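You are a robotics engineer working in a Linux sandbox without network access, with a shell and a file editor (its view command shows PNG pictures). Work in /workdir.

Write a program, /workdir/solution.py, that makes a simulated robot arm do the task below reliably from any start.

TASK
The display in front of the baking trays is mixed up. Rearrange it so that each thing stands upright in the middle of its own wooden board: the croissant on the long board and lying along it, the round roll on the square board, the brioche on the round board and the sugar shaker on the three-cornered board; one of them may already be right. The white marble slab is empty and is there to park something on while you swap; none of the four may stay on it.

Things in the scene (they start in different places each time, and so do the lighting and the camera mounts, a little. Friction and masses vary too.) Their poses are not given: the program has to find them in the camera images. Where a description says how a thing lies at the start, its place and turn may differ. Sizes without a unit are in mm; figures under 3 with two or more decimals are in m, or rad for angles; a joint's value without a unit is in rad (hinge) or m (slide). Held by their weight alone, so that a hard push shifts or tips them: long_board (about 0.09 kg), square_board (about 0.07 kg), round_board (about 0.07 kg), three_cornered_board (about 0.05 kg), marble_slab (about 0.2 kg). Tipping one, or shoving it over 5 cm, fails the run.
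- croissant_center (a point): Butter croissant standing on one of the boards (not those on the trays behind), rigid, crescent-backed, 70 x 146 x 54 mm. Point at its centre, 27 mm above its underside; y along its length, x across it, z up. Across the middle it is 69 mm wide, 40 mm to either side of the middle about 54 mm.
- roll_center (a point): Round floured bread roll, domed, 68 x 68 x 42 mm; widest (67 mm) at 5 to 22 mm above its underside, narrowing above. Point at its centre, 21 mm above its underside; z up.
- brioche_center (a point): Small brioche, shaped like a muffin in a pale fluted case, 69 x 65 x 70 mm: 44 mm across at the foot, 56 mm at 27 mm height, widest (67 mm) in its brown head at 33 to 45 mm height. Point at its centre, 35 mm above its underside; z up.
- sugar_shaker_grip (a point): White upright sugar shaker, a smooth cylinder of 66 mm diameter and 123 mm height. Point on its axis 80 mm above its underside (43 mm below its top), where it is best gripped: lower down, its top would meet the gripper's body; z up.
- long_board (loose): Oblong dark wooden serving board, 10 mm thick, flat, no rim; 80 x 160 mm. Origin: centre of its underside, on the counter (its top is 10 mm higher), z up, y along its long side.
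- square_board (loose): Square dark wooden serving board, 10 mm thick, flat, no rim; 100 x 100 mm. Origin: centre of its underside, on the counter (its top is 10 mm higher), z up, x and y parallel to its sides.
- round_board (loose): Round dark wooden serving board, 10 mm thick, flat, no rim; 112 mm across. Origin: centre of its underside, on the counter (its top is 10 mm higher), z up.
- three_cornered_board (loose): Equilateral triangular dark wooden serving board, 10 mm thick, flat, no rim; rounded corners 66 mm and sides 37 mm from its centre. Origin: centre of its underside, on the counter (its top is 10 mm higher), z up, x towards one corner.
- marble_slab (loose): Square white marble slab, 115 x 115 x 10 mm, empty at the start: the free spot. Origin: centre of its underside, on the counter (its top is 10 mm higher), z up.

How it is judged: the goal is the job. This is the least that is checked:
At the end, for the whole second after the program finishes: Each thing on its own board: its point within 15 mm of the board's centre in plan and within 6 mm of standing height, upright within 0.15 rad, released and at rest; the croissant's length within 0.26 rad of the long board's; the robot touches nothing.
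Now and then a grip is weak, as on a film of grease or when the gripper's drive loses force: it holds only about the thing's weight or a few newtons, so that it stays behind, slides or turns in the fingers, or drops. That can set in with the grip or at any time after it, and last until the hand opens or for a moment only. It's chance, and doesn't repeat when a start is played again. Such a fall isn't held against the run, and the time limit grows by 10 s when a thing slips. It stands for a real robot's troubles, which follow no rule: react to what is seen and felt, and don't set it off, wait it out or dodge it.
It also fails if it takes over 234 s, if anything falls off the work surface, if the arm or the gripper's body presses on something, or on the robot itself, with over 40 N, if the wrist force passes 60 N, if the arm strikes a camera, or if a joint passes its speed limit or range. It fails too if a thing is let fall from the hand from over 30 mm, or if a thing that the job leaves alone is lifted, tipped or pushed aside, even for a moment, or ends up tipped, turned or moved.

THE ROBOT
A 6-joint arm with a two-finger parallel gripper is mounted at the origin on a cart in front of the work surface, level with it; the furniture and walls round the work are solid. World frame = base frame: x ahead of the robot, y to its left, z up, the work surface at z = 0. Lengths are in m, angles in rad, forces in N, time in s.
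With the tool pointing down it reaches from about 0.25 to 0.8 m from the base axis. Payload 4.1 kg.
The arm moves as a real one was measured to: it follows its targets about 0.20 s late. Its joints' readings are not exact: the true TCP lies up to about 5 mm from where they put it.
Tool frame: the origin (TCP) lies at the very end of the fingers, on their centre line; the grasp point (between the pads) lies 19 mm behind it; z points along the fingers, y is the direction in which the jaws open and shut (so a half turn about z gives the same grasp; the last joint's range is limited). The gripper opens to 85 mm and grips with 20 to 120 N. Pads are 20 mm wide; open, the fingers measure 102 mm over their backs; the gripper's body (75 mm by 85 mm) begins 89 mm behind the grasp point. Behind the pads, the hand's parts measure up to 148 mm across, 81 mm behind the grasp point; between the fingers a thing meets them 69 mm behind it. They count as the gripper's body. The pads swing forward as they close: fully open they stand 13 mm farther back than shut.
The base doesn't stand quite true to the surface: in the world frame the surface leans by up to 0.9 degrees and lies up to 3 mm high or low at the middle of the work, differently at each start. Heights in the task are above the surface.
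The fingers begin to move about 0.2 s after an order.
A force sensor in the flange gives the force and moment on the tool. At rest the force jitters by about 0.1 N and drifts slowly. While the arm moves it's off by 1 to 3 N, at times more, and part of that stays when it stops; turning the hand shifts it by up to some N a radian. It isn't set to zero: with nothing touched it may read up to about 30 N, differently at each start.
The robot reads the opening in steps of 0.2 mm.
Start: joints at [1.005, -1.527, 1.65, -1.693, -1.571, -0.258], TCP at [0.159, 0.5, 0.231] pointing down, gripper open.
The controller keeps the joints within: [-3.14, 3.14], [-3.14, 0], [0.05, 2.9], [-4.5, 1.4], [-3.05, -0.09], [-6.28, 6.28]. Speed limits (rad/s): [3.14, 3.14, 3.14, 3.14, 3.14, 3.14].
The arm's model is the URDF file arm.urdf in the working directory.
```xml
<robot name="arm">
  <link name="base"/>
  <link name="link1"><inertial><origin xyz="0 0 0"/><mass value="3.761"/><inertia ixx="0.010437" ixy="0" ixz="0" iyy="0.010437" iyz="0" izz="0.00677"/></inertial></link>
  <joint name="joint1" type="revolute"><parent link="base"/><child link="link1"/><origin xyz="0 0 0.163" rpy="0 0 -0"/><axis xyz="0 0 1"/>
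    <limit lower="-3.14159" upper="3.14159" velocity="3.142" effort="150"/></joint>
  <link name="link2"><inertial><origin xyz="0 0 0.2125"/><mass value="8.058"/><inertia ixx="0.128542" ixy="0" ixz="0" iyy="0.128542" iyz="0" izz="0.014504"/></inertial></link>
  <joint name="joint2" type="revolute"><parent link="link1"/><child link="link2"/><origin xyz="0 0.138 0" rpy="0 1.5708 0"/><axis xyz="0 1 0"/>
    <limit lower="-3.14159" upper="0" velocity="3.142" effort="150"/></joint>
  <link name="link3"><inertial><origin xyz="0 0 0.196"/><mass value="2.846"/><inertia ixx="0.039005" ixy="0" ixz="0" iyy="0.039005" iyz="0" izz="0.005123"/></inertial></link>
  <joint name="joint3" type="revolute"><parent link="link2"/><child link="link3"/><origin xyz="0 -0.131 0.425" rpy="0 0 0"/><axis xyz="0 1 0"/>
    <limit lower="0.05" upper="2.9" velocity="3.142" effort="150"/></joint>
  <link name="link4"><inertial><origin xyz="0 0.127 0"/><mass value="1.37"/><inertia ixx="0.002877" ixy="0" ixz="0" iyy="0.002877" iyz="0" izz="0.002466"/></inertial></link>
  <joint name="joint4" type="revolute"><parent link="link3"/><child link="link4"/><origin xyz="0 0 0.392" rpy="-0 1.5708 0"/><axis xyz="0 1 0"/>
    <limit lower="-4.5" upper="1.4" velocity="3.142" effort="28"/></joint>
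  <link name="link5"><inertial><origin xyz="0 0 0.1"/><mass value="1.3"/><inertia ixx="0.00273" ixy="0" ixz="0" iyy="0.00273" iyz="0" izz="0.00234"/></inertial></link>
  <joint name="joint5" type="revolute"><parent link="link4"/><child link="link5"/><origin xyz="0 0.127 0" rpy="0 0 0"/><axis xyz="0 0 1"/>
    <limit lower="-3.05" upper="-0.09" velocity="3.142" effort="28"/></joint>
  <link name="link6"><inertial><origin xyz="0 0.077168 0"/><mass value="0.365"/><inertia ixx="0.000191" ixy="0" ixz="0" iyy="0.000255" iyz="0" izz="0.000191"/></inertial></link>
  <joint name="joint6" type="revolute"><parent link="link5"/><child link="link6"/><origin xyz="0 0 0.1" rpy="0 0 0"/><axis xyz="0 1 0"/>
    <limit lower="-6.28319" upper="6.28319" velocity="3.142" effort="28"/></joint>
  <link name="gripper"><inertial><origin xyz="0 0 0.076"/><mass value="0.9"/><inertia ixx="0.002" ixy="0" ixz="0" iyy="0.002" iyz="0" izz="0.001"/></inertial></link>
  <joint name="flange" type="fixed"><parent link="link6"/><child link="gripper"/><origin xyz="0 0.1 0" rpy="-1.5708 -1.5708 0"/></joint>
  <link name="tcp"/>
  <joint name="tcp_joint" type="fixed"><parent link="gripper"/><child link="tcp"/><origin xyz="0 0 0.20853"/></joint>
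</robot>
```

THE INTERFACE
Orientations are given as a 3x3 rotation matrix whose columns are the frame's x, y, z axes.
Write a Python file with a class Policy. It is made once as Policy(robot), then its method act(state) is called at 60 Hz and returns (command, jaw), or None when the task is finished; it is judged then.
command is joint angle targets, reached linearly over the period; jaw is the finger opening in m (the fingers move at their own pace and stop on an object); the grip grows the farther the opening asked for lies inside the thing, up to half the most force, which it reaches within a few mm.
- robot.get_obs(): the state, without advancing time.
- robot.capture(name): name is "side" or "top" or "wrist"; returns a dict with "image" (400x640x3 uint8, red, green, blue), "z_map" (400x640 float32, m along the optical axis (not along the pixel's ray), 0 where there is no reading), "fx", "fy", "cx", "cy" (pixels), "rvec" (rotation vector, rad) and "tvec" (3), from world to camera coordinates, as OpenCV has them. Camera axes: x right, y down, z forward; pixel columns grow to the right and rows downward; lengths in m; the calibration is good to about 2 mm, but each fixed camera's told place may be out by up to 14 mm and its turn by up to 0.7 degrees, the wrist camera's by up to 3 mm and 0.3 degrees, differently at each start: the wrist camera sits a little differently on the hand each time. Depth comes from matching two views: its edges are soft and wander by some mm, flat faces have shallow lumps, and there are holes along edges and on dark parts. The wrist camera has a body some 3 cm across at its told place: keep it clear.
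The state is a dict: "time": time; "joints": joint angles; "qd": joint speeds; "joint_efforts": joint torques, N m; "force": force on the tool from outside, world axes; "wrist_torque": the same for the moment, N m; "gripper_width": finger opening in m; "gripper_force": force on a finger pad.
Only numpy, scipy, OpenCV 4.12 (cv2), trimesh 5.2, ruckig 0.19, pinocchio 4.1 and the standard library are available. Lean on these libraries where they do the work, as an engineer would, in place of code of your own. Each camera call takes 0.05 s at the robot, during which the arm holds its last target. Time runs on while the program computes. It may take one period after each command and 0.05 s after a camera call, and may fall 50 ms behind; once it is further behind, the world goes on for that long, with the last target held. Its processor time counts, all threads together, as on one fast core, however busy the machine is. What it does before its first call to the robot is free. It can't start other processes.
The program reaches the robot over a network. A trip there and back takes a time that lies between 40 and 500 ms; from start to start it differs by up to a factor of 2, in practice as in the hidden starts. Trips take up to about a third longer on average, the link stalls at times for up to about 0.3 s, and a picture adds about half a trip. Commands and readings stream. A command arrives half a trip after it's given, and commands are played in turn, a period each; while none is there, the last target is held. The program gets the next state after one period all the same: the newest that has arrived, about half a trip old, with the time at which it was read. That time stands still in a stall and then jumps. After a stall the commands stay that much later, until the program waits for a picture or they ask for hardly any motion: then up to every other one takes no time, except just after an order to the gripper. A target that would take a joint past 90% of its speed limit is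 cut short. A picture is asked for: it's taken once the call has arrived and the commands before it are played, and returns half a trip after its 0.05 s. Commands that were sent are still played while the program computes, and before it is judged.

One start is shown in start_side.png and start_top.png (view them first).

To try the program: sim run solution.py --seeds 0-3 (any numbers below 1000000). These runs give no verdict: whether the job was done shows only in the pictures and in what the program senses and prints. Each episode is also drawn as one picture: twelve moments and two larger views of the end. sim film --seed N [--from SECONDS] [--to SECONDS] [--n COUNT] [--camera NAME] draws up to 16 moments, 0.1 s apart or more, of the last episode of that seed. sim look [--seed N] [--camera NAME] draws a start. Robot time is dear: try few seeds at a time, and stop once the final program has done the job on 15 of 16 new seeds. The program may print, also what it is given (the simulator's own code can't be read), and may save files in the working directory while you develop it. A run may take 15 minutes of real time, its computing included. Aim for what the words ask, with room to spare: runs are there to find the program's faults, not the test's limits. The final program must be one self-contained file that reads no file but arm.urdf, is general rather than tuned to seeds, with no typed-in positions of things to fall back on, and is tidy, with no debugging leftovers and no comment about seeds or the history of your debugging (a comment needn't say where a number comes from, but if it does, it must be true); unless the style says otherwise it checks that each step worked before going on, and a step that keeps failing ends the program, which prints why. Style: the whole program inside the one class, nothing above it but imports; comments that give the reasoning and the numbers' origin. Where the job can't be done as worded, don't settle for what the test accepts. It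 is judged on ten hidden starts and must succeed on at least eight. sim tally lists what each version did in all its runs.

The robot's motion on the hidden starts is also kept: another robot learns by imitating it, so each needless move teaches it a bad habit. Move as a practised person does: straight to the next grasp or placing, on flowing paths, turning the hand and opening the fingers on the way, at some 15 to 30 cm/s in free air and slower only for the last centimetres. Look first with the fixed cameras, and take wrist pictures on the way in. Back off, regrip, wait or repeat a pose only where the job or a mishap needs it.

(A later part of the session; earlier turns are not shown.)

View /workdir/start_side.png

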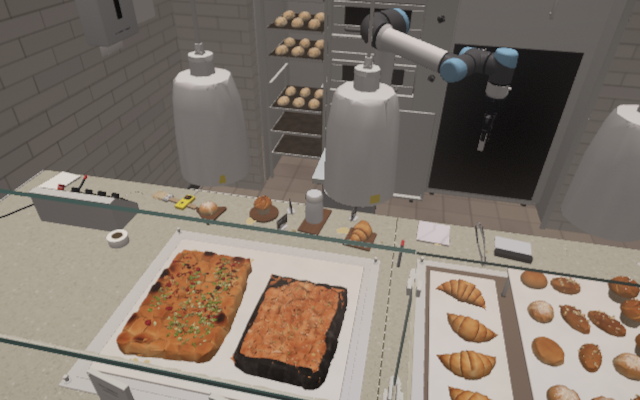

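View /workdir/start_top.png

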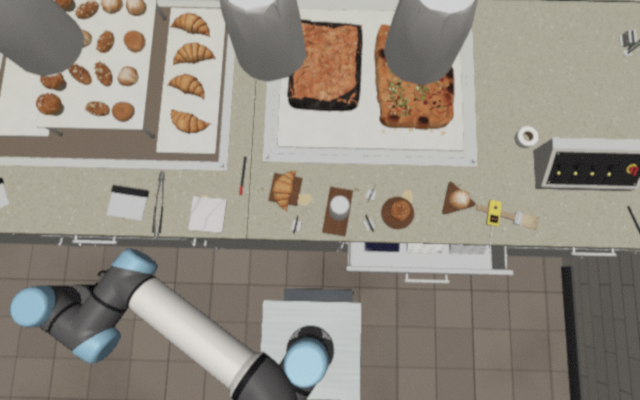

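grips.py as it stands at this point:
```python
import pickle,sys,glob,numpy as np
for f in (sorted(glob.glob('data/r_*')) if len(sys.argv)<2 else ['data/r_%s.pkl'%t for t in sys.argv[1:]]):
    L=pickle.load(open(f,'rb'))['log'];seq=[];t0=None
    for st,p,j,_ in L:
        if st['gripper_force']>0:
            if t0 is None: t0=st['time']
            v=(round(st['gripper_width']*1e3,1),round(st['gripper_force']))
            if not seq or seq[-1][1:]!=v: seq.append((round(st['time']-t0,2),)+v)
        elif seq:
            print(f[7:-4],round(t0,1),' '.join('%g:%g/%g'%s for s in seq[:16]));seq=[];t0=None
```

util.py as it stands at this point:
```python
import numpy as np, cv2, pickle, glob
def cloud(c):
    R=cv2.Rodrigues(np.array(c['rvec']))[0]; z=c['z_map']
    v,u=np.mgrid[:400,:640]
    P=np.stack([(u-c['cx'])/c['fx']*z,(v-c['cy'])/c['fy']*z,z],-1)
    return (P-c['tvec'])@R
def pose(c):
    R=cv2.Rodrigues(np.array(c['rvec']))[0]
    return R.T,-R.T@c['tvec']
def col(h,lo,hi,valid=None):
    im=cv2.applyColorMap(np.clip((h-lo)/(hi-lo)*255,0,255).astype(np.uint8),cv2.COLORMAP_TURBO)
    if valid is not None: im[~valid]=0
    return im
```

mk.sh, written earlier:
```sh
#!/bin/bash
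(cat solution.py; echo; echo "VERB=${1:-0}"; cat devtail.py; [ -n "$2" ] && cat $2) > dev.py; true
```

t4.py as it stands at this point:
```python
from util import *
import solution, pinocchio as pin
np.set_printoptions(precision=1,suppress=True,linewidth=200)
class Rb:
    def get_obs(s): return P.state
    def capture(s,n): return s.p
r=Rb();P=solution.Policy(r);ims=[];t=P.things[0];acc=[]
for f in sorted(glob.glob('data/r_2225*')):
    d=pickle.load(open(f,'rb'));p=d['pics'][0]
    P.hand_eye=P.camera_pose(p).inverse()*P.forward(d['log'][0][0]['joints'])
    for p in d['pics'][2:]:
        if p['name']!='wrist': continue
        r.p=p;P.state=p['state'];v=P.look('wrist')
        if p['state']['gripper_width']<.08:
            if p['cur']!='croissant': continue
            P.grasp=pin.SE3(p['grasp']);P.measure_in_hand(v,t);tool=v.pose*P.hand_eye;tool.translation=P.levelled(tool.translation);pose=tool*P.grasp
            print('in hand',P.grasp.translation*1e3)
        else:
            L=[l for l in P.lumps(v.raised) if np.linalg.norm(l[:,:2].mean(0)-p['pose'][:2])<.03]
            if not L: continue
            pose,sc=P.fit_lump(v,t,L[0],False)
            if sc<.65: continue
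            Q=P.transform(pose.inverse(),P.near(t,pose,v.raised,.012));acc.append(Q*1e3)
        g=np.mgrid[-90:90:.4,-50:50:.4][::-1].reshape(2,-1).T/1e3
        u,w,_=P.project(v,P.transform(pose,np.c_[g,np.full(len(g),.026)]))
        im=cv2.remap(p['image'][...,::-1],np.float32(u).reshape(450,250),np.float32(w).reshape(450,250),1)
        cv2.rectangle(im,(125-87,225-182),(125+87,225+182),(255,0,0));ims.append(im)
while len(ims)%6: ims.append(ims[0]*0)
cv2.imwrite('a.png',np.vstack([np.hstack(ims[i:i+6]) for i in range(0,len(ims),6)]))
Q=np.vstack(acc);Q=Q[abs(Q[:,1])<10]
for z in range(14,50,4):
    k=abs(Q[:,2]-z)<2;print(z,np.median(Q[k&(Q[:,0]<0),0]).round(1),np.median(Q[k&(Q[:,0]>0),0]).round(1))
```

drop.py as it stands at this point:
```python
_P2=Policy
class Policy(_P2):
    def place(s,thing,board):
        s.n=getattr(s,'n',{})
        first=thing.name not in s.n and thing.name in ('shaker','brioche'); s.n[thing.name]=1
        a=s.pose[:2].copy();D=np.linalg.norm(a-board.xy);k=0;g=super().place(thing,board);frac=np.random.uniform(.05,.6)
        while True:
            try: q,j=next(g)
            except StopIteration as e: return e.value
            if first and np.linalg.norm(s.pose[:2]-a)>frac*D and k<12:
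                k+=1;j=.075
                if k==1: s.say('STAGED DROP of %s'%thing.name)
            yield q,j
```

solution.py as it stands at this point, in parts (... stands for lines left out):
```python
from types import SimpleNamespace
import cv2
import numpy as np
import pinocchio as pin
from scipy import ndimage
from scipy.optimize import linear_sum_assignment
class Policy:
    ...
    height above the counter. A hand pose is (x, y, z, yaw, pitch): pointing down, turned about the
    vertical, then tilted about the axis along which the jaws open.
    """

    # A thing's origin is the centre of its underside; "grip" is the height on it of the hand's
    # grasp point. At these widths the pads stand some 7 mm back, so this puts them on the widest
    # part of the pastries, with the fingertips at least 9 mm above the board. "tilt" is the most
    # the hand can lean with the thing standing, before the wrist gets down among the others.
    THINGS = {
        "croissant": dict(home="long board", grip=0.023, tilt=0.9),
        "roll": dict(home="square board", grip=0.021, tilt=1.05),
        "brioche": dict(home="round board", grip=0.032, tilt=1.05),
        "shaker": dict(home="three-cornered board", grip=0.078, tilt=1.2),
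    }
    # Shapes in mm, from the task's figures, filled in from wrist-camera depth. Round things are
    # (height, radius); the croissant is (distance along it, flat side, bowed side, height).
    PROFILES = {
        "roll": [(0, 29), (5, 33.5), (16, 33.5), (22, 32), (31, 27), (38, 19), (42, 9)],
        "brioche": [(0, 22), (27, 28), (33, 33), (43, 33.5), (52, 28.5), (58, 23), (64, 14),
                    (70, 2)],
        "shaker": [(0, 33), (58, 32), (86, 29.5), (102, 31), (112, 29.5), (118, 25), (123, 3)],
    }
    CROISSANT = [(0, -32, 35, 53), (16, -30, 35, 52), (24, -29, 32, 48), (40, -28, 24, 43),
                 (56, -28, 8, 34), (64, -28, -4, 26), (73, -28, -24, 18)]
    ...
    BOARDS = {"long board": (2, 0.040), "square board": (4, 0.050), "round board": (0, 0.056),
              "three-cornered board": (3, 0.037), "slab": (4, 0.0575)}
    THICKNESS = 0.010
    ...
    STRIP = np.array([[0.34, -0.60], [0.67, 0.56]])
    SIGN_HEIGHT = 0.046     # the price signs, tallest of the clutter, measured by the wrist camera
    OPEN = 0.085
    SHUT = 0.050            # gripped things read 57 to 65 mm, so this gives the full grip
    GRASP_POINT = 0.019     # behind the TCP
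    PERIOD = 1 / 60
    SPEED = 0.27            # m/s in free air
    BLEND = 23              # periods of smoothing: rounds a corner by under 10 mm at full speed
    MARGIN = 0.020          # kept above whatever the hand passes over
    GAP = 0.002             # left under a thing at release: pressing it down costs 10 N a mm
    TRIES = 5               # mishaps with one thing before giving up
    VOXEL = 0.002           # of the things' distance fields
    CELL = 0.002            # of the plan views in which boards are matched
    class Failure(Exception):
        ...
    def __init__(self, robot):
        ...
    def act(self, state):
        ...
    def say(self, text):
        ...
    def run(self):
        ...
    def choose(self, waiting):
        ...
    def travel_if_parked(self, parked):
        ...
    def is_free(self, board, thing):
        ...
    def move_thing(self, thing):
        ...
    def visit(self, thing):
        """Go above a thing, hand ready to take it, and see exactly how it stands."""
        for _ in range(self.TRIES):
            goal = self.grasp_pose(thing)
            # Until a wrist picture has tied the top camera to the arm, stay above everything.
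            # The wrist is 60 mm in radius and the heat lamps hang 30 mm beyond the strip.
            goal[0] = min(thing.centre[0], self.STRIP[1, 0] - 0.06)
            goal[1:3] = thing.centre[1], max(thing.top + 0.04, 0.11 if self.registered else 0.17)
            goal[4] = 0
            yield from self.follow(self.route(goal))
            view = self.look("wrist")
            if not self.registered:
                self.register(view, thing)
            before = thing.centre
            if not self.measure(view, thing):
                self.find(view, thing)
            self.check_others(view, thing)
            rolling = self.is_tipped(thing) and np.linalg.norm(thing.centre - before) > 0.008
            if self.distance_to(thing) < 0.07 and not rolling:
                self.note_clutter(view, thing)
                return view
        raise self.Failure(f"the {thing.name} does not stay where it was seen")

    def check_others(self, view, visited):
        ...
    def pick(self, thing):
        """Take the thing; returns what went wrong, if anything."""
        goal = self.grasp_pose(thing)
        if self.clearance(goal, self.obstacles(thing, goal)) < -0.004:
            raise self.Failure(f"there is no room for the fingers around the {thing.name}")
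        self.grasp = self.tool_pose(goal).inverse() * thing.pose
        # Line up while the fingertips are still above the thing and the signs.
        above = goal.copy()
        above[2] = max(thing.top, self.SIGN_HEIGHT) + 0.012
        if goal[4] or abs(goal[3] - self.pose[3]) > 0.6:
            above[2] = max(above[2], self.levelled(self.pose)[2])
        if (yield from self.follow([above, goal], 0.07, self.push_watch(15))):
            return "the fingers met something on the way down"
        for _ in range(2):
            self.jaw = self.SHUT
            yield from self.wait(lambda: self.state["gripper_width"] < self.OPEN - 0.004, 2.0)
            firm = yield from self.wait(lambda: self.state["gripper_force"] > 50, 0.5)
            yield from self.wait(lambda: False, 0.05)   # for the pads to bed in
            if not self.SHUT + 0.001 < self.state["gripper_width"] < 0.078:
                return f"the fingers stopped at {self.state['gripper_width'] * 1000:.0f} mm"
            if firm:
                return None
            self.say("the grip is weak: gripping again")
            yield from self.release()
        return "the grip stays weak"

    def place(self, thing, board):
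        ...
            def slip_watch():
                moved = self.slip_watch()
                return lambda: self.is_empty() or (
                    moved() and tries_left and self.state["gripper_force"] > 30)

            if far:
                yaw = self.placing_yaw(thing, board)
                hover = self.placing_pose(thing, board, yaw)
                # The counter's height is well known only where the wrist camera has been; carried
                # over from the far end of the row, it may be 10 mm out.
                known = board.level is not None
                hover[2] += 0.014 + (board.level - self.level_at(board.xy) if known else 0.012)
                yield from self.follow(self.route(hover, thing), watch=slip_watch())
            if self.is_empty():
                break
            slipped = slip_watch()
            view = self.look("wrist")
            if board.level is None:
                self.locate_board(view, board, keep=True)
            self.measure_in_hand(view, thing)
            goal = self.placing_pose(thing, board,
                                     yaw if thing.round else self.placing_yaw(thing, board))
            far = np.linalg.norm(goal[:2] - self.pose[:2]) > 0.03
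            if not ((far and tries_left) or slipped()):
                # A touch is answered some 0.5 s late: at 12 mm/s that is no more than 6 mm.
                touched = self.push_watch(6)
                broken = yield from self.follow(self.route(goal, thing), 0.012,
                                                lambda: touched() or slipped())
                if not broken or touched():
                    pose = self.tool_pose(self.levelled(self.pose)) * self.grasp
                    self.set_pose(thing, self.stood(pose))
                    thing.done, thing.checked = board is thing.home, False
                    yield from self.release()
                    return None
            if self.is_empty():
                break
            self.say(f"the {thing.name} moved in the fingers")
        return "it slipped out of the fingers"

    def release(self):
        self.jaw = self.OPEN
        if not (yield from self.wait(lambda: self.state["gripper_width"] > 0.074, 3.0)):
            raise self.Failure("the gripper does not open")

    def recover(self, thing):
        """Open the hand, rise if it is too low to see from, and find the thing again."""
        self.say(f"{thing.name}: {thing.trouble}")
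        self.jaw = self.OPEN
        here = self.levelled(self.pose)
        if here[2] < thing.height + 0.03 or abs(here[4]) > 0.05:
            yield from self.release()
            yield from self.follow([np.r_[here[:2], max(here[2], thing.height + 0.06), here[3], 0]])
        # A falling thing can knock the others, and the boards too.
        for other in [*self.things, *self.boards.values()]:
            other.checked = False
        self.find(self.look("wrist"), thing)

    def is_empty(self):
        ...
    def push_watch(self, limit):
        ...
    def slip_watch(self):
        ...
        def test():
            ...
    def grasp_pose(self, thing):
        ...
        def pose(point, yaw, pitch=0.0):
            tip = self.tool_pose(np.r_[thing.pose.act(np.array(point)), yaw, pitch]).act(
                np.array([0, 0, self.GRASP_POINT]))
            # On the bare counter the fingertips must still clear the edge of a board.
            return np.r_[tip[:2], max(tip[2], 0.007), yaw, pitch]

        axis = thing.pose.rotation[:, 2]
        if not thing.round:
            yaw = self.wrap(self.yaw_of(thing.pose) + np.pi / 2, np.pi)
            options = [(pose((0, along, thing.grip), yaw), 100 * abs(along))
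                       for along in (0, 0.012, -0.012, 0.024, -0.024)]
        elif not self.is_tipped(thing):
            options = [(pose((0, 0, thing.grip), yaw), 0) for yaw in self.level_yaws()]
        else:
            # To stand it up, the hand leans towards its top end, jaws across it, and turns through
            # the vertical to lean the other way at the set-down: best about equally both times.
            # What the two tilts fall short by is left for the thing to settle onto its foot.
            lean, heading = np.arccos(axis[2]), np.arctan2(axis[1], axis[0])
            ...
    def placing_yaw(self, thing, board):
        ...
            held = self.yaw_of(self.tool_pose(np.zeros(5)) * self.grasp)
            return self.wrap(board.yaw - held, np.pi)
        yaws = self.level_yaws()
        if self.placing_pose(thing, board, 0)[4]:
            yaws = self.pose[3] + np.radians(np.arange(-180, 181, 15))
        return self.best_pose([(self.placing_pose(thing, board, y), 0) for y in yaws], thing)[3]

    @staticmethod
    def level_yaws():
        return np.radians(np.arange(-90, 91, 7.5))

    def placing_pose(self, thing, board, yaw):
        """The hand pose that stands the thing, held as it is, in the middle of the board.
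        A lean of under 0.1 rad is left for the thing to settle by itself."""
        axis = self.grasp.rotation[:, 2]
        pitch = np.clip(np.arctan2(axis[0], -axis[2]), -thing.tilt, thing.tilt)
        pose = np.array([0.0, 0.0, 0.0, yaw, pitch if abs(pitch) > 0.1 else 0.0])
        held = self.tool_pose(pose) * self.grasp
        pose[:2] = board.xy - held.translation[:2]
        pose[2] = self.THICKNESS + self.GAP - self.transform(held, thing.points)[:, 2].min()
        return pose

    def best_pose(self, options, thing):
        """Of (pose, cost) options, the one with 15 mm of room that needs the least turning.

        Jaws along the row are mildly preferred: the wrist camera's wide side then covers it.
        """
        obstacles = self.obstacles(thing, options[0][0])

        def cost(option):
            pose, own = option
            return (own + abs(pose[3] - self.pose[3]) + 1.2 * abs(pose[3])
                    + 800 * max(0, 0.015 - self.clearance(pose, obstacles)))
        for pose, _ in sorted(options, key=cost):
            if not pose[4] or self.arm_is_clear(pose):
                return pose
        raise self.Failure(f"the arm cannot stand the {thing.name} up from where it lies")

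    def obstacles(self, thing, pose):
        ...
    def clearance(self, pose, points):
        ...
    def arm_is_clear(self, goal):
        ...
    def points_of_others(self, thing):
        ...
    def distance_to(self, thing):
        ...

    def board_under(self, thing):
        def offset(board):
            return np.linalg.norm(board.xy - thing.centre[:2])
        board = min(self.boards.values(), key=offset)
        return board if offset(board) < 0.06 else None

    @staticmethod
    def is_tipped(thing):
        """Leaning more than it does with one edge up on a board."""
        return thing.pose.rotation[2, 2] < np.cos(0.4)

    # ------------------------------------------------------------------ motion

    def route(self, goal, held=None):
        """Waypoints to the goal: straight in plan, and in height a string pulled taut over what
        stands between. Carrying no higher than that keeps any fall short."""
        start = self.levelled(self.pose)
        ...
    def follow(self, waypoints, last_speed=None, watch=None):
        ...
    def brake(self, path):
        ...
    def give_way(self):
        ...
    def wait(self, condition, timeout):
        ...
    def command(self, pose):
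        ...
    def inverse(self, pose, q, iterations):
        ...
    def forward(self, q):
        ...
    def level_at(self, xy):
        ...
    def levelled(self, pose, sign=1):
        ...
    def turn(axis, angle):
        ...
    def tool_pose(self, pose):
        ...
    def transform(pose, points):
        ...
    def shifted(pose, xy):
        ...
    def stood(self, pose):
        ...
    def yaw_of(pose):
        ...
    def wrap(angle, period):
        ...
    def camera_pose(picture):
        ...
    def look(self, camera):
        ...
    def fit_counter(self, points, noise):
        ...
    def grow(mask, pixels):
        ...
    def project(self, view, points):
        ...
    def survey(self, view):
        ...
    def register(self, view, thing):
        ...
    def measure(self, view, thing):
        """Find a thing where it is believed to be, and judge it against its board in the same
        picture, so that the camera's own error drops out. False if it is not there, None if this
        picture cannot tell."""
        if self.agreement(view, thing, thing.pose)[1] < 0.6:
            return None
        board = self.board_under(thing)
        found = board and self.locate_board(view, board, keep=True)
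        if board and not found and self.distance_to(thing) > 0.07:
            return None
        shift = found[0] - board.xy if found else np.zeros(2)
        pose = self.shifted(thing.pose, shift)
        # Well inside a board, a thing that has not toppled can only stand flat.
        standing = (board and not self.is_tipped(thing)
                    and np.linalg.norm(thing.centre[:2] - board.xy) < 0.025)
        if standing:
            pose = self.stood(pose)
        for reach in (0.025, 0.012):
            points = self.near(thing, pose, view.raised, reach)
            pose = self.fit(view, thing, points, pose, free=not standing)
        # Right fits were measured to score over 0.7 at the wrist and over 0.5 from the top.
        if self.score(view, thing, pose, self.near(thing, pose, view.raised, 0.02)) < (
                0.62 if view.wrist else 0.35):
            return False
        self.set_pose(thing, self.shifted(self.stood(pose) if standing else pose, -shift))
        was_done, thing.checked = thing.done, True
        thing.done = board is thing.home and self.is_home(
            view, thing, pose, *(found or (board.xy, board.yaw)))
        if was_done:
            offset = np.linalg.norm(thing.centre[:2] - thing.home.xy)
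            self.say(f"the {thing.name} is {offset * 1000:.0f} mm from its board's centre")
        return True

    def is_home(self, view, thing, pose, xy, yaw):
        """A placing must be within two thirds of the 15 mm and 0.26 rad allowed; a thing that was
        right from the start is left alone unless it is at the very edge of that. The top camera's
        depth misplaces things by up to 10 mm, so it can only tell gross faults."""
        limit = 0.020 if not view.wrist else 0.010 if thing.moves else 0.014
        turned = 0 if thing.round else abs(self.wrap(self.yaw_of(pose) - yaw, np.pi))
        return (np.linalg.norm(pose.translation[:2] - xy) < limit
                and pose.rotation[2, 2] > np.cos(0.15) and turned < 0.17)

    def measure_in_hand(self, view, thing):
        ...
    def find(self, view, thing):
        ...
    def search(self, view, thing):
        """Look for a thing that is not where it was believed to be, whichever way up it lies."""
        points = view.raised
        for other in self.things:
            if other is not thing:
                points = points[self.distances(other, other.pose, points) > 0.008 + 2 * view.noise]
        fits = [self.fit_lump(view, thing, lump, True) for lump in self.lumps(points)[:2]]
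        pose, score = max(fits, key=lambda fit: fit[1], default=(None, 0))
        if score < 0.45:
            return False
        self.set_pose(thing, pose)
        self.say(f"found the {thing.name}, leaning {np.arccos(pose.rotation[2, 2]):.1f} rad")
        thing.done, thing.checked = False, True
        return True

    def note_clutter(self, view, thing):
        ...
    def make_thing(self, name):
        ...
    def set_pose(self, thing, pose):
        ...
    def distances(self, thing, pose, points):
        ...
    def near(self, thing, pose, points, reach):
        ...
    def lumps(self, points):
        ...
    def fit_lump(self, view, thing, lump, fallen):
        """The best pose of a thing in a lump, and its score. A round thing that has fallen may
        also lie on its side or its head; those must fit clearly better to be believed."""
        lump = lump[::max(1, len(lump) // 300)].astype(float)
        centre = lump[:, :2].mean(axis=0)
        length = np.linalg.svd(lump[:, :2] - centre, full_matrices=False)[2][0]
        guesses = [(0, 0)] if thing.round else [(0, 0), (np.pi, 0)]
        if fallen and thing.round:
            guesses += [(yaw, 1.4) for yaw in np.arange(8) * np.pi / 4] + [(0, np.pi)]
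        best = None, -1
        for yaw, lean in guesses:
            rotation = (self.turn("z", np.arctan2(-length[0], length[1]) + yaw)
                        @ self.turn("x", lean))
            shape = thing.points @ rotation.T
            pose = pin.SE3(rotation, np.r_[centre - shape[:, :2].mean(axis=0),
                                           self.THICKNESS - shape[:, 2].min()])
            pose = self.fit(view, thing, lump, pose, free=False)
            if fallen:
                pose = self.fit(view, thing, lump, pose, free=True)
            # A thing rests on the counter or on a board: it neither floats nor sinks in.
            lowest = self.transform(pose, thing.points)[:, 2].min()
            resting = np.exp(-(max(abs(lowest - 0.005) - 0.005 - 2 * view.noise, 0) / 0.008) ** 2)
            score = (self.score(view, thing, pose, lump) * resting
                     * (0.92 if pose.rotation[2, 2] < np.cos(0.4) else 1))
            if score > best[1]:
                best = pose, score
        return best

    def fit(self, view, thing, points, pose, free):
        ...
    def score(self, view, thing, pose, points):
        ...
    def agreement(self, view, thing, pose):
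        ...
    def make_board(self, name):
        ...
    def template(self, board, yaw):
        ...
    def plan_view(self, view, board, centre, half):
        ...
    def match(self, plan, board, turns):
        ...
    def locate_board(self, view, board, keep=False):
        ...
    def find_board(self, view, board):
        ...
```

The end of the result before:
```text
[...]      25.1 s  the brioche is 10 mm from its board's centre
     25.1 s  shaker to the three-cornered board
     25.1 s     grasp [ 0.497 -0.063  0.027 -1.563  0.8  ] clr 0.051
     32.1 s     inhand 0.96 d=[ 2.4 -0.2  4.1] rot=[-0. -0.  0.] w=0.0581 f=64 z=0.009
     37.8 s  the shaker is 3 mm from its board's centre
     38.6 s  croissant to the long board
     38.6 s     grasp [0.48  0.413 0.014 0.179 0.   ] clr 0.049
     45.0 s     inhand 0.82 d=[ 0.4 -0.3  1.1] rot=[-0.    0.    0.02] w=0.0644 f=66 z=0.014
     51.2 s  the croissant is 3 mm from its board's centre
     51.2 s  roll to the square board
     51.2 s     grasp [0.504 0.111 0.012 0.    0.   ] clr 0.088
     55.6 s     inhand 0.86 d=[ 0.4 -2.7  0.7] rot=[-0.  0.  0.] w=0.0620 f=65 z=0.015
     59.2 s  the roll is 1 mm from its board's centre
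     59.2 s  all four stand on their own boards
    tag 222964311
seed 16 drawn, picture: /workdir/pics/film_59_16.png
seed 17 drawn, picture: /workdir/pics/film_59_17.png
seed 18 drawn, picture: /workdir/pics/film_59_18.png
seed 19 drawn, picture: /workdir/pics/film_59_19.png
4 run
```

```bash
cd /workdir; python3 grips.py 222964285 222964387 | cut -c1-260; sim film --seed 18 --from 22.5 --to 33 --n 16 --camera wrist
```

View /workdir/pics/part_7_18.png

View /workdir/pics/film_59_18.png

```text
222964285 6.8 0:66.6/1 0.02:64.4/21 0.02:63.2/34 0.04:61.5/58 0.07:61.2/60 0.22:59.8/62 0.22:59.8/61 0.28:61/43 0.3:63.2/13 1.04:59.5/65 5.18:61/43 5.19:62.2/28
222964285 15.9 0:60.8/32 0.01:59.8/57 0.03:59.5/64 0.65:59.5/63 0.67:59.5/64 0.68:59.5/65 1.47:60.8/23
222964285 17.6 0:61.5/1
222964285 24.2 0:64.2/0 0.02:61.7/12 0.02:60.8/37 0.05:59.8/64 0.7:59.8/63 0.71:59.8/64 0.73:59.5/65 4.43:61/23
222964285 34.6 0:74/0 0.01:72.8/0 0.02:70.3/0 0.04:67.9/9 0.07:64.7/53 0.08:63.9/64 0.75:63.9/65 0.78:63.9/66 6.64:65.4/42 6.66:67.6/11 6.67:68.6/0
222964285 46.2 0:66.6/0 0.01:65.4/0 0.03:62/29 0.05:60/54 0.06:59.3/60 0.08:59/60 0.72:58.8/62 0.74:58.6/63 5.63:60/45 5.65:62.2/19 5.66:63.5/7
222964387 6.2 0:63/9 0.01:61.7/22 0.03:59/58 0.05:58.8/59 0.07:58.8/60 0.67:58.8/61 0.68:58.6/62 0.7:58.6/63 0.72:58.3/64 4.47:59/56 4.48:60/44 4.51:63.2/4
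222964387 15.9 0:66.6/0 0.02:64.2/2 0.03:62/36 0.05:60.5/63 0.7:60.5/64 0.72:60.3/65 1.33:61.7/36 1.35:63.9/2
222964387 24.8 0:67.9/0 0.02:65.7/22 0.02:64.4/37 0.05:62.7/65 0.22:62.7/63 0.23:62.7/61 0.25:62.2/65 6.24:63/56 6.27:65.9/11
222964387 37.0 0:64.2/1 0.01:63/1 0.03:60/61 0.05:59.8/64 0.07:59.8/63 0.08:59.8/64 0.1:59.8/63 0.68:59.8/64 0.7:59.8/65 2.23:61.2/23
222964387 49.5 0:64.2/6 0.02:62/43 0.03:61/65 0.68:61/64 0.7:61/65 5.65:61/66 6.05:62.5/38 6.07:64.4/3
picture: /workdir/pics/part_7_18.png
```

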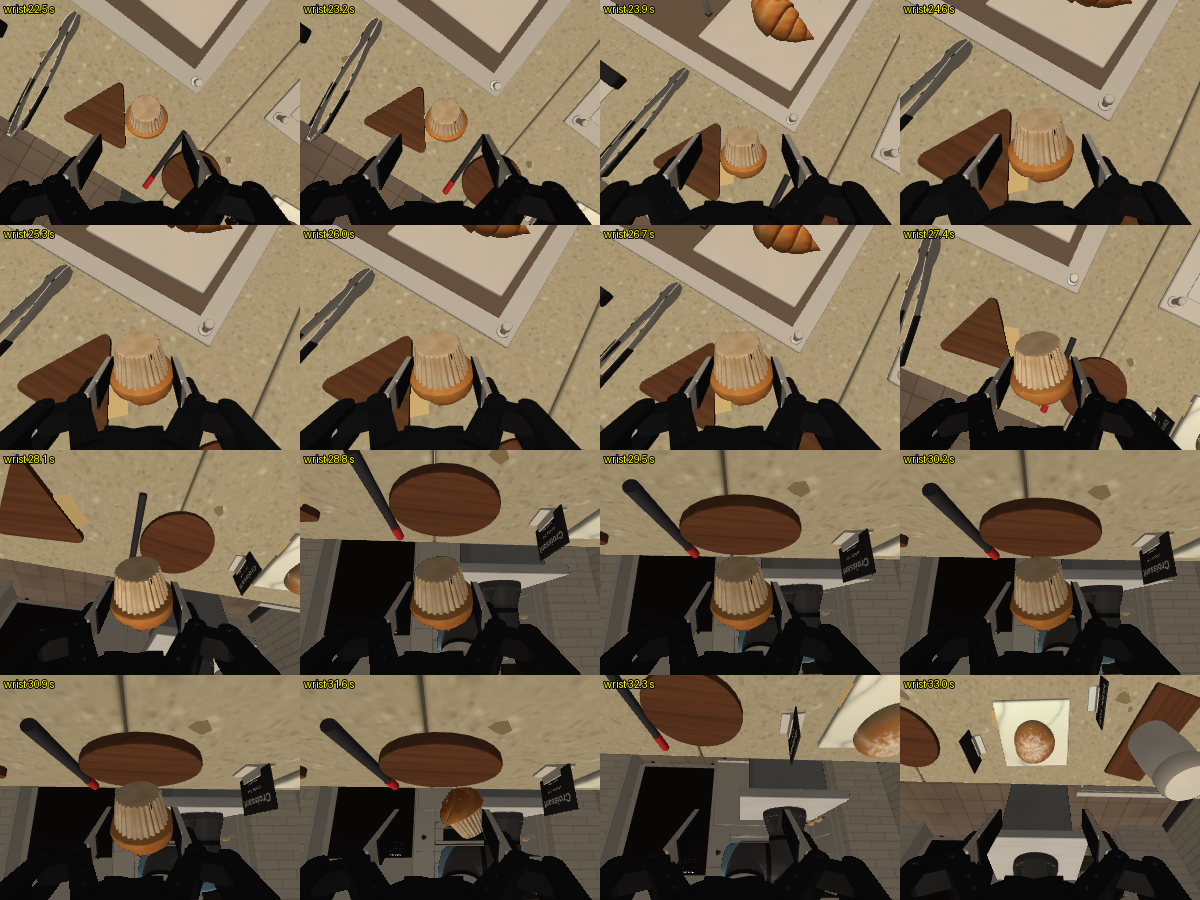

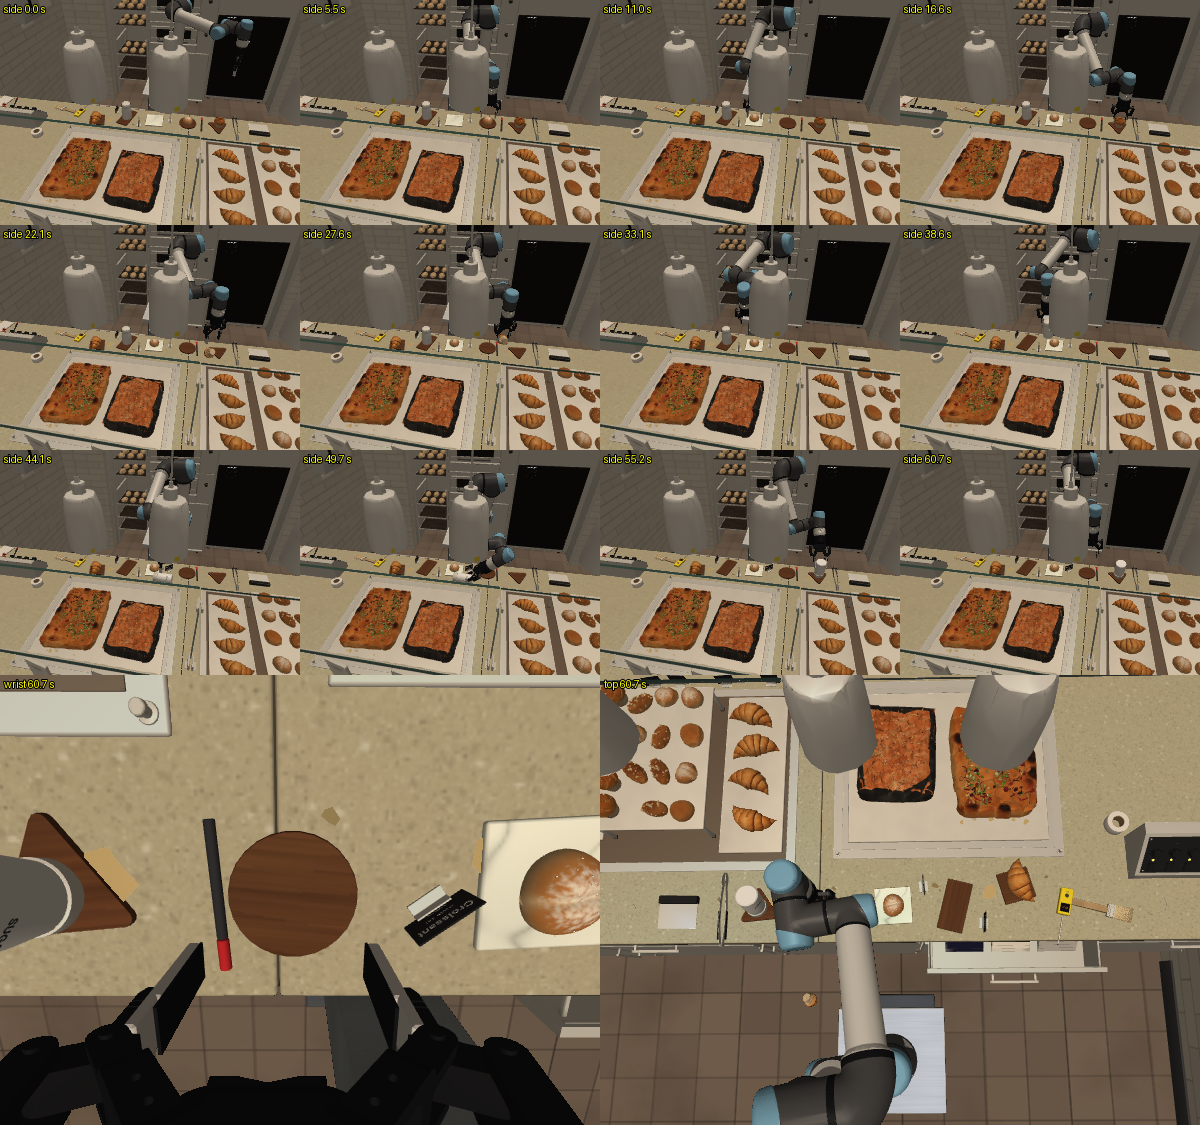

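```bash
cd /workdir; python3 - <<'E'
s=open('solution.py').read()
def rep(a,b):
    global s
    assert a in s,a
    s=s.replace(a,b)
rep('''    # the hand can lean with the thing standing, before the wrist gets down among the others.
''','''    # the hand can lean with the thing standing, before the wrist gets down among the others;
    # "settles" is a lean from which, by its shape, the thing falls back onto its foot.
''')
rep("tilt=0.9)","tilt=0.9, settles=0.8)");rep("grip=0.021, tilt=1.05)","grip=0.021, tilt=1.05, settles=1.2)");rep("grip=0.032, tilt=1.05)","grip=0.032, tilt=1.05, settles=0.35)");rep("tilt=1.2)","tilt=1.2, settles=0.35)")
i=s.index("    def placing_pose(");j=s.index("    def best_pose(")
s=s[:i]+'''    def placing_pose(self, thing, board, yaw):
        """The hand pose that stands the thing, held as it is, in the middle of the board. A lean
        of under 0.1 rad is left to settle; a thing too far over to be stood up in one turn is
        laid on its side there, for a second one."""
        axis = self.grasp.rotation[:, 2]
        pitch, middle = np.arctan2(axis[0], -axis[2]), np.zeros(3)
        if abs(pitch) > thing.tilt + thing.settles:
            pitch, middle[2] = pitch - np.sign(pitch) * self.LYING, thing.height / 2
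        pitch = np.clip(pitch, -thing.tilt, thing.tilt) if abs(pitch) > 0.1 else 0.0
        pose = np.array([0.0, 0.0, 0.0, yaw, pitch])
        held = self.tool_pose(pose) * self.grasp
        pose[:2] = board.xy - held.act(middle)[:2]
        pose[2] = self.THICKNESS + self.GAP - self.transform(held, thing.points)[:, 2].min()
        return pose

'''+s[j:]
rep('''    TRIES = 5 ''','''    LYING = 1.4             # lean of a thing on its side: the brioche 1.3 rad, the shaker 1.6
    TRIES = 5 ''')
rep("[(yaw, 1.4) for","[(yaw, self.LYING) for")
rep('''                if not broken or touched():
                    pose = self.tool_pose(self.levelled(self.pose)) * self.grasp
                    self.set_pose(thing, self.stood(pose))
                    thing.done, thing.checked = board is thing.home, False
                    yield from self.release()
                    return None
''','''                # A touch well above the board is not believed at once: letting go would drop it.
                low = self.levelled(self.pose)[2] < goal[2] + 0.02
                if not broken or (touched() and (low or not tries_left)):
                    yield from self.let_go(thing, board)
                    return None
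''')
rep('''    def release(self):''','''    def let_go(self, thing, board):
        pose = self.tool_pose(self.levelled(self.pose)) * self.grasp
        upright = self.lean(pose) < thing.settles + 0.05
        self.set_pose(thing, self.stood(pose) if upright else pose)
        thing.done, thing.checked = upright and board is thing.home, False
        yield from self.release()

    def release(self):''')
rep('''    @staticmethod
    def is_tipped(thing):''','''    def is_tipped(self, thing):''')
rep("return thing.pose.rotation[2, 2] < np.cos(0.4)","return self.lean(thing.pose) > 0.4")
rep("(0.92 if pose.rotation[2, 2] < np.cos(0.4) else 1)","(0.92 if self.lean(pose) > 0.4 else 1)")
rep("pose.rotation[2, 2] > np.cos(0.15)","self.lean(pose) < 0.15")
rep("{np.arccos(pose.rotation[2, 2]):.1f}","{self.lean(pose):.1f}")
rep("lean, heading = np.arccos(axis[2]),","lean, heading = self.lean(thing.pose),")
rep('''    @staticmethod
    def yaw_of(pose):''','''    @staticmethod
    def lean(pose):
        return np.arccos(np.clip(pose.rotation[2, 2], -1, 1))

    @staticmethod
    def yaw_of(pose):''')
rep('''            yield from self.follow([np.r_[here[:2], max(here[2], thing.height + 0.06), here[3], 0]])
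''','''            here[2] = max(here[2], thing.height + 0.06)
            yield from self.follow([here, np.r_[here[:4], 0]])
''')
rep("self.lumps(points)[:2]","self.lumps(points)[:3]")
rep("limit = 0.020 if not view.wrist else 0.010 if thing.moves else 0.014","limit = (0.010 if thing.moves else 0.014) + (0 if view.wrist else 0.010)")
rep('''            goal = self.grasp_pose(thing)
            # Until a wrist picture has tied the top camera to the arm, stay above everything.
            # The wrist is 60 mm in radius and the heat lamps hang 30 mm beyond the strip.
            goal[0] = min(thing.centre[0], self.STRIP[1, 0] - 0.06)
            goal[1:3] = thing.centre[1], max(thing.top + 0.04, 0.11 if self.registered else 0.17)
            goal[4] = 0
            yield from self.follow(self.route(goal))
''','''            # The heat lamps hang just beyond the strip, at the height of the wrist.
            x = min(thing.centre[0], self.STRIP[1, 0] - 0.06)
            # Until a wrist picture has tied the top camera to the arm, stay above everything.
            z = max(thing.top + 0.04, 0.11 if self.registered else 0.17)
            yaw = self.pose[3] if thing.done else self.grasp_pose(thing)[3]
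            yield from self.follow(self.route(np.array([x, thing.centre[1], z, yaw, 0])))
''')
open('solution.py','w').write(s)
E
cat > t6.py <<'E'
from util import *
import pinocchio as pin
np.set_printoptions(precision=1,suppress=True)
m=pin.buildModelFromUrdf('arm.urdf');da=m.createData()
def fk(q):
    pin.framesForwardKinematics(m,da,q);return da.oMf[m.getFrameId('tcp')].translation.copy()
for f in sorted(glob.glob('data/r_2225*')):
    L=pickle.load(open(f,'rb'))['log'];P=np.array([fk(l[0]['joints']) for l in L]);g=np.array([l[0]['gripper_force']>0 for l in L])
    for i in np.where(g[1:]&~g[:-1])[0]:
        D=(P[i:i+120]-P[i])*1e3;print('lift',np.array([np.hypot(*D[np.argmax(D[:,2]>h),:2]) for h in (10,20,30,36,45)]),round(D[:,2].max()))
E
python3 t6.py
```

```text
lift [ 0.4  1.4  3.1  7.1 15.9] 55
lift [ 0.4  1.1  3.5  5.9 11.6] 120
lift [ 0.4  0.9  3.8  6.4 14.7] 69
lift [ 0.3  0.9  3.   6.1 17.2] 58
lift [ 0.4  1.   3.1  6.2 17.3] 58
lift [ 0.3  1.1  3.2  6.4 14.7] 69
lift [ 0.3  1.4  3.8  6.4 16.1] 55
lift [ 0.4  0.9  4.2  6.3 17.3] 55
lift [ 0.4  0.9  3.4  5.2 10.4] 89
lift [ 0.2  1.5  4.1  7.7 16.5] 56
lift [ 0.4  1.   3.6  6.2 13.1] 74
lift [ 0.5  1.2  3.2  7.1 13.2] 85
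lift [ 0.3  1.1  4.3  7.2 16. ] 56
lift [ 0.3  1.   3.   5.3 12.8] 89
lift [ 0.3  1.   2.9  5.2 12.8] 89
lift [ 0.5  1.2  4.1  7.  15.8] 56
lift [ 0.4  1.2  3.1  5.5 13.1] 90
lift [ 0.4  1.1  3.   6.9 13.1] 88
lift [ 0.3  1.1  3.3  7.3 16.1] 56
lift [ 0.2  1.1  4.5  7.5 16.3] 55
lift [ 0.5  1.2  3.1  7.  15.8] 78
```

```bash
cd /workdir; sed "s/('shaker','brioche')/('roll','croissant')/" drop.py > drop2.py; sed "s/('shaker','brioche')/('brioche',)/; s/uniform(.05,.6)/uniform(.08,.2)/" drop.py > drop3.py
./mk.sh 1 drop2.py; sim run dev.py --seeds 20-22 > out.txt; ./mk.sh 1 drop3.py; sim run dev.py --seeds 18 >> out.txt; grep -v -e 'stands on' -e 'True.*lean 0.00' -e 'from its board' out.txt
```

```text
seed 20: ran (55.78 s, 0.88 s of it while the program computed)
  peaks (forces smoothed over 0.04 s; joint_speed as a share of its limit): {'wrist_N': 27.05, 'joint_speed': 0.29}
  printed:
      3.5 s  shaker to the slab
      3.5 s     grasp [0.436 0.297 0.069 0.    0.   ] clr 0.099
      9.3 s     inhand 0.97 d=[0.7 1.6 0.8] rot=[-0. -0. -0.] w=0.0595 f=65 z=0.024
     13.4 s  croissant to the long board
     13.4 s     grasp [ 0.467 -0.224  0.014  0.051  0.   ] clr 0.074
     16.1 s  STAGED DROP of croissant
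     17.3 s     inhand 0.0 d=[0. 0. 0.] rot=[0. 0. 0.] w=0.0615 f=0 z=0.085
     17.3 s  croissant: it slipped out of the fingers
     17.9 s  found the croissant, leaning 0.4 rad
     19.1 s     measure croissant W True 0.7 d=0.01 z=0.0113 moved [-4.4  8.8  3.9] dyaw -0.11 lean 0.76
     20.6 s     measure croissant W True 0.72 d=0.00 z=0.0102 moved [-0.6 -0.4 -1.1] dyaw -0.00 lean 0.69
     21.3 s  croissant to the long board
     21.3 s     grasp [ 0.49   0.059  0.009 -0.457  0.   ] clr 0.009
     23.8 s     inhand 0.76 d=[ 3.7 -0.1  1.5] rot=[ 0.01 -0.08  0.1 ] w=0.0620 f=64 z=-0.009
     23.8 s  the croissant moved in the fingers
     26.0 s     inhand 0.79 d=[ 2.1  0.4 -0.3] rot=[ 0.   -0.02  0.02] w=0.0620 f=64 z=0.015
     30.4 s  roll to the square board
     30.4 s     grasp [0.472 0.155 0.012 0.    0.   ] clr 0.051
     32.8 s  STAGED DROP of roll
     34.0 s     inhand 0.0 d=[0. 0. 0.] rot=[ 0. -0.  0.] w=0.0573 f=0 z=0.088
     34.0 s  roll: it slipped out of the fingers
     34.5 s  found the roll, leaning 0.0 rad
     35.8 s     measure roll W True 0.86 d=0.00 z=0.0004 moved [-0.3  0.1  0.1] dyaw -0.00 lean 0.06
     36.3 s  roll to the square board
     36.3 s     grasp [0.481 0.008 0.007 0.262 0.   ] clr 0.015
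     40.4 s     inhand 0.88 d=[0.9 0.1 2.2] rot=[-0. -0.  0.] w=0.0578 f=63 z=0.014
     45.0 s  shaker to the three-cornered board
     45.0 s     grasp [ 0.476 -0.413  0.069  0.     0.   ] clr 0.081
     47.6 s     inhand 0.98 d=[-0.3  1.7  1.1] rot=[-0. -0.  0.] w=0.0593 f=66 z=0.010
     47.6 s  the shaker moved in the fingers
     50.9 s     inhand 0.98 d=[0.1 0.3 0. ] rot=[-0. -0.  0.] w=0.0593 f=66 z=0.016
     54.2 s  all four stand on their own boards
    tag 223164022
seed 21: ran (14.72 s, 0.67 s of it while the program computed)
  peaks (forces smoothed over 0.04 s; joint_speed as a share of its limit): {'wrist_N': 26.88, 'joint_speed': 0.24}
  printed:
      4.2 s  roll to the slab
      4.2 s     grasp [0.414 0.096 0.012 0.    0.   ] clr 0.030
      8.0 s  STAGED DROP of roll
      9.4 s     inhand 0.0 d=[0. 0. 0.] rot=[ 0. -0.  0.] w=0.0608 f=0 z=0.076
      9.4 s  roll: it slipped out of the fingers
     10.1 s  found the roll, leaning 1.4 rad
     11.8 s     measure roll W False 0.58 d=0.00 z=0.0282 moved [0. 0. 0.] dyaw 0.00 lean 1.37 off [ 37.8 -15.2] yaw -0.81
     11.8 s  found the roll, leaning 1.4 rad
     13.2 s  roll to the slab
     13.2 s     grasp [ 0.562 -0.267  0.014  0.392 -0.2  ] clr -0.012
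     13.2 s  stopped: there is no room for the fingers around the roll
    tag 223164080
seed 22: ran (20.67 s, 0.5 s of it while the program computed)
  peaks (forces smoothed over 0.04 s; joint_speed as a share of its limit): {'wrist_N': 22.48, 'joint_speed': 0.42}
  printed:
      3.3 s  shaker to the slab
      3.3 s     grasp [0.441 0.327 0.069 0.    0.   ] clr 0.087
      6.9 s     inhand 0.96 d=[-0.4  1.2  1.4] rot=[ 0. -0. -0.] w=0.0595 f=65 z=0.026
     12.3 s  croissant to the long board
     12.3 s     grasp [ 0.434 -0.224  0.014  0.191  0.   ] clr 0.075
     15.4 s  STAGED DROP of croissant
     16.6 s     inhand 0.36 d=[0. 0. 0.] rot=[0. 0. 0.] w=0.0617 f=0 z=0.145
     16.6 s  croissant: it slipped out of the fingers
     17.0 s  found the croissant, leaning 0.1 rad
     18.6 s     measure croissant W True 0.84 d=0.01 z=0.0040 moved [0.4 8.  1.2] dyaw -0.09 lean 0.28
     19.1 s  croissant to the long board
     19.1 s     grasp [ 0.376  0.188  0.007 -1.105  0.   ] clr -0.005
     19.1 s  stopped: there is no room for the fingers around the croissant
    tag 223164056
seed 20 drawn, picture: /workdir/pics/film_62_20.png
seed 21 drawn, picture: /workdir/pics/film_62_21.png
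seed 22 drawn, picture: /workdir/pics/film_62_22.png
3 run
seed 18: ran (64.61 s, 0.53 s of it while the program computed)
  peaks (forces smoothed over 0.04 s; joint_speed as a share of its limit): {'wrist_N': 23.82, 'joint_speed': 0.48}
  printed:
      4.2 s  roll to the slab
      4.2 s     grasp [0.448 0.214 0.012 0.    0.   ] clr 0.063
      8.3 s     inhand 0.87 d=[ 4.7 -0.3  3.2] rot=[ 0. -0.  0.] w=0.0605 f=21 z=0.026
     14.1 s  brioche to the round board
     14.1 s     grasp [0.451 0.416 0.023 0.    0.   ] clr 0.045
     16.4 s  STAGED DROP of brioche
     17.9 s     inhand 0.0 d=[0. 0. 0.] rot=[ 0. -0.  0.] w=0.0576 f=0 z=0.042
     17.9 s  brioche: it slipped out of the fingers
     19.8 s  found the brioche, leaning 1.3 rad
     21.6 s     measure brioche W True 0.96 d=0.00 z=0.0188 moved [-1.2  2.2 -0. ] dyaw 0.00 lean 1.29
     22.2 s  brioche to the round board
     22.2 s     grasp [ 0.568  0.246  0.012 -1.083  0.6  ] clr 0.023
     28.1 s     inhand 0.95 d=[0.6 1.9 3.7] rot=[-0. -0.  0.] w=0.0620 f=65 z=0.009
     34.2 s  shaker to the three-cornered board
     34.2 s     grasp [ 0.461 -0.197  0.069  0.     0.   ] clr 0.056
     39.7 s     inhand 0.97 d=[-0.4  1.2 -0.6] rot=[ 0. -0. -0.] w=0.0598 f=65 z=0.016
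     46.8 s  croissant to the long board
     46.8 s     grasp [ 0.525 -0.397  0.014  0.233  0.   ] clr 0.094
     50.7 s     inhand 0.84 d=[-0.2  2.9  1.1] rot=[ 0.    0.   -0.04] w=0.0639 f=66 z=0.014
     54.9 s  roll to the square board
     54.9 s     grasp [ 0.456 -0.008  0.012  0.     0.   ] clr 0.039
     59.5 s     inhand 0.88 d=[0.7 0.1 0.6] rot=[-0. -0.  0.] w=0.0578 f=64 z=0.015
     63.0 s  all four stand on their own boards
    tag 223245719
seed 18 drawn, picture: /workdir/pics/film_63_18.png
1 run
```

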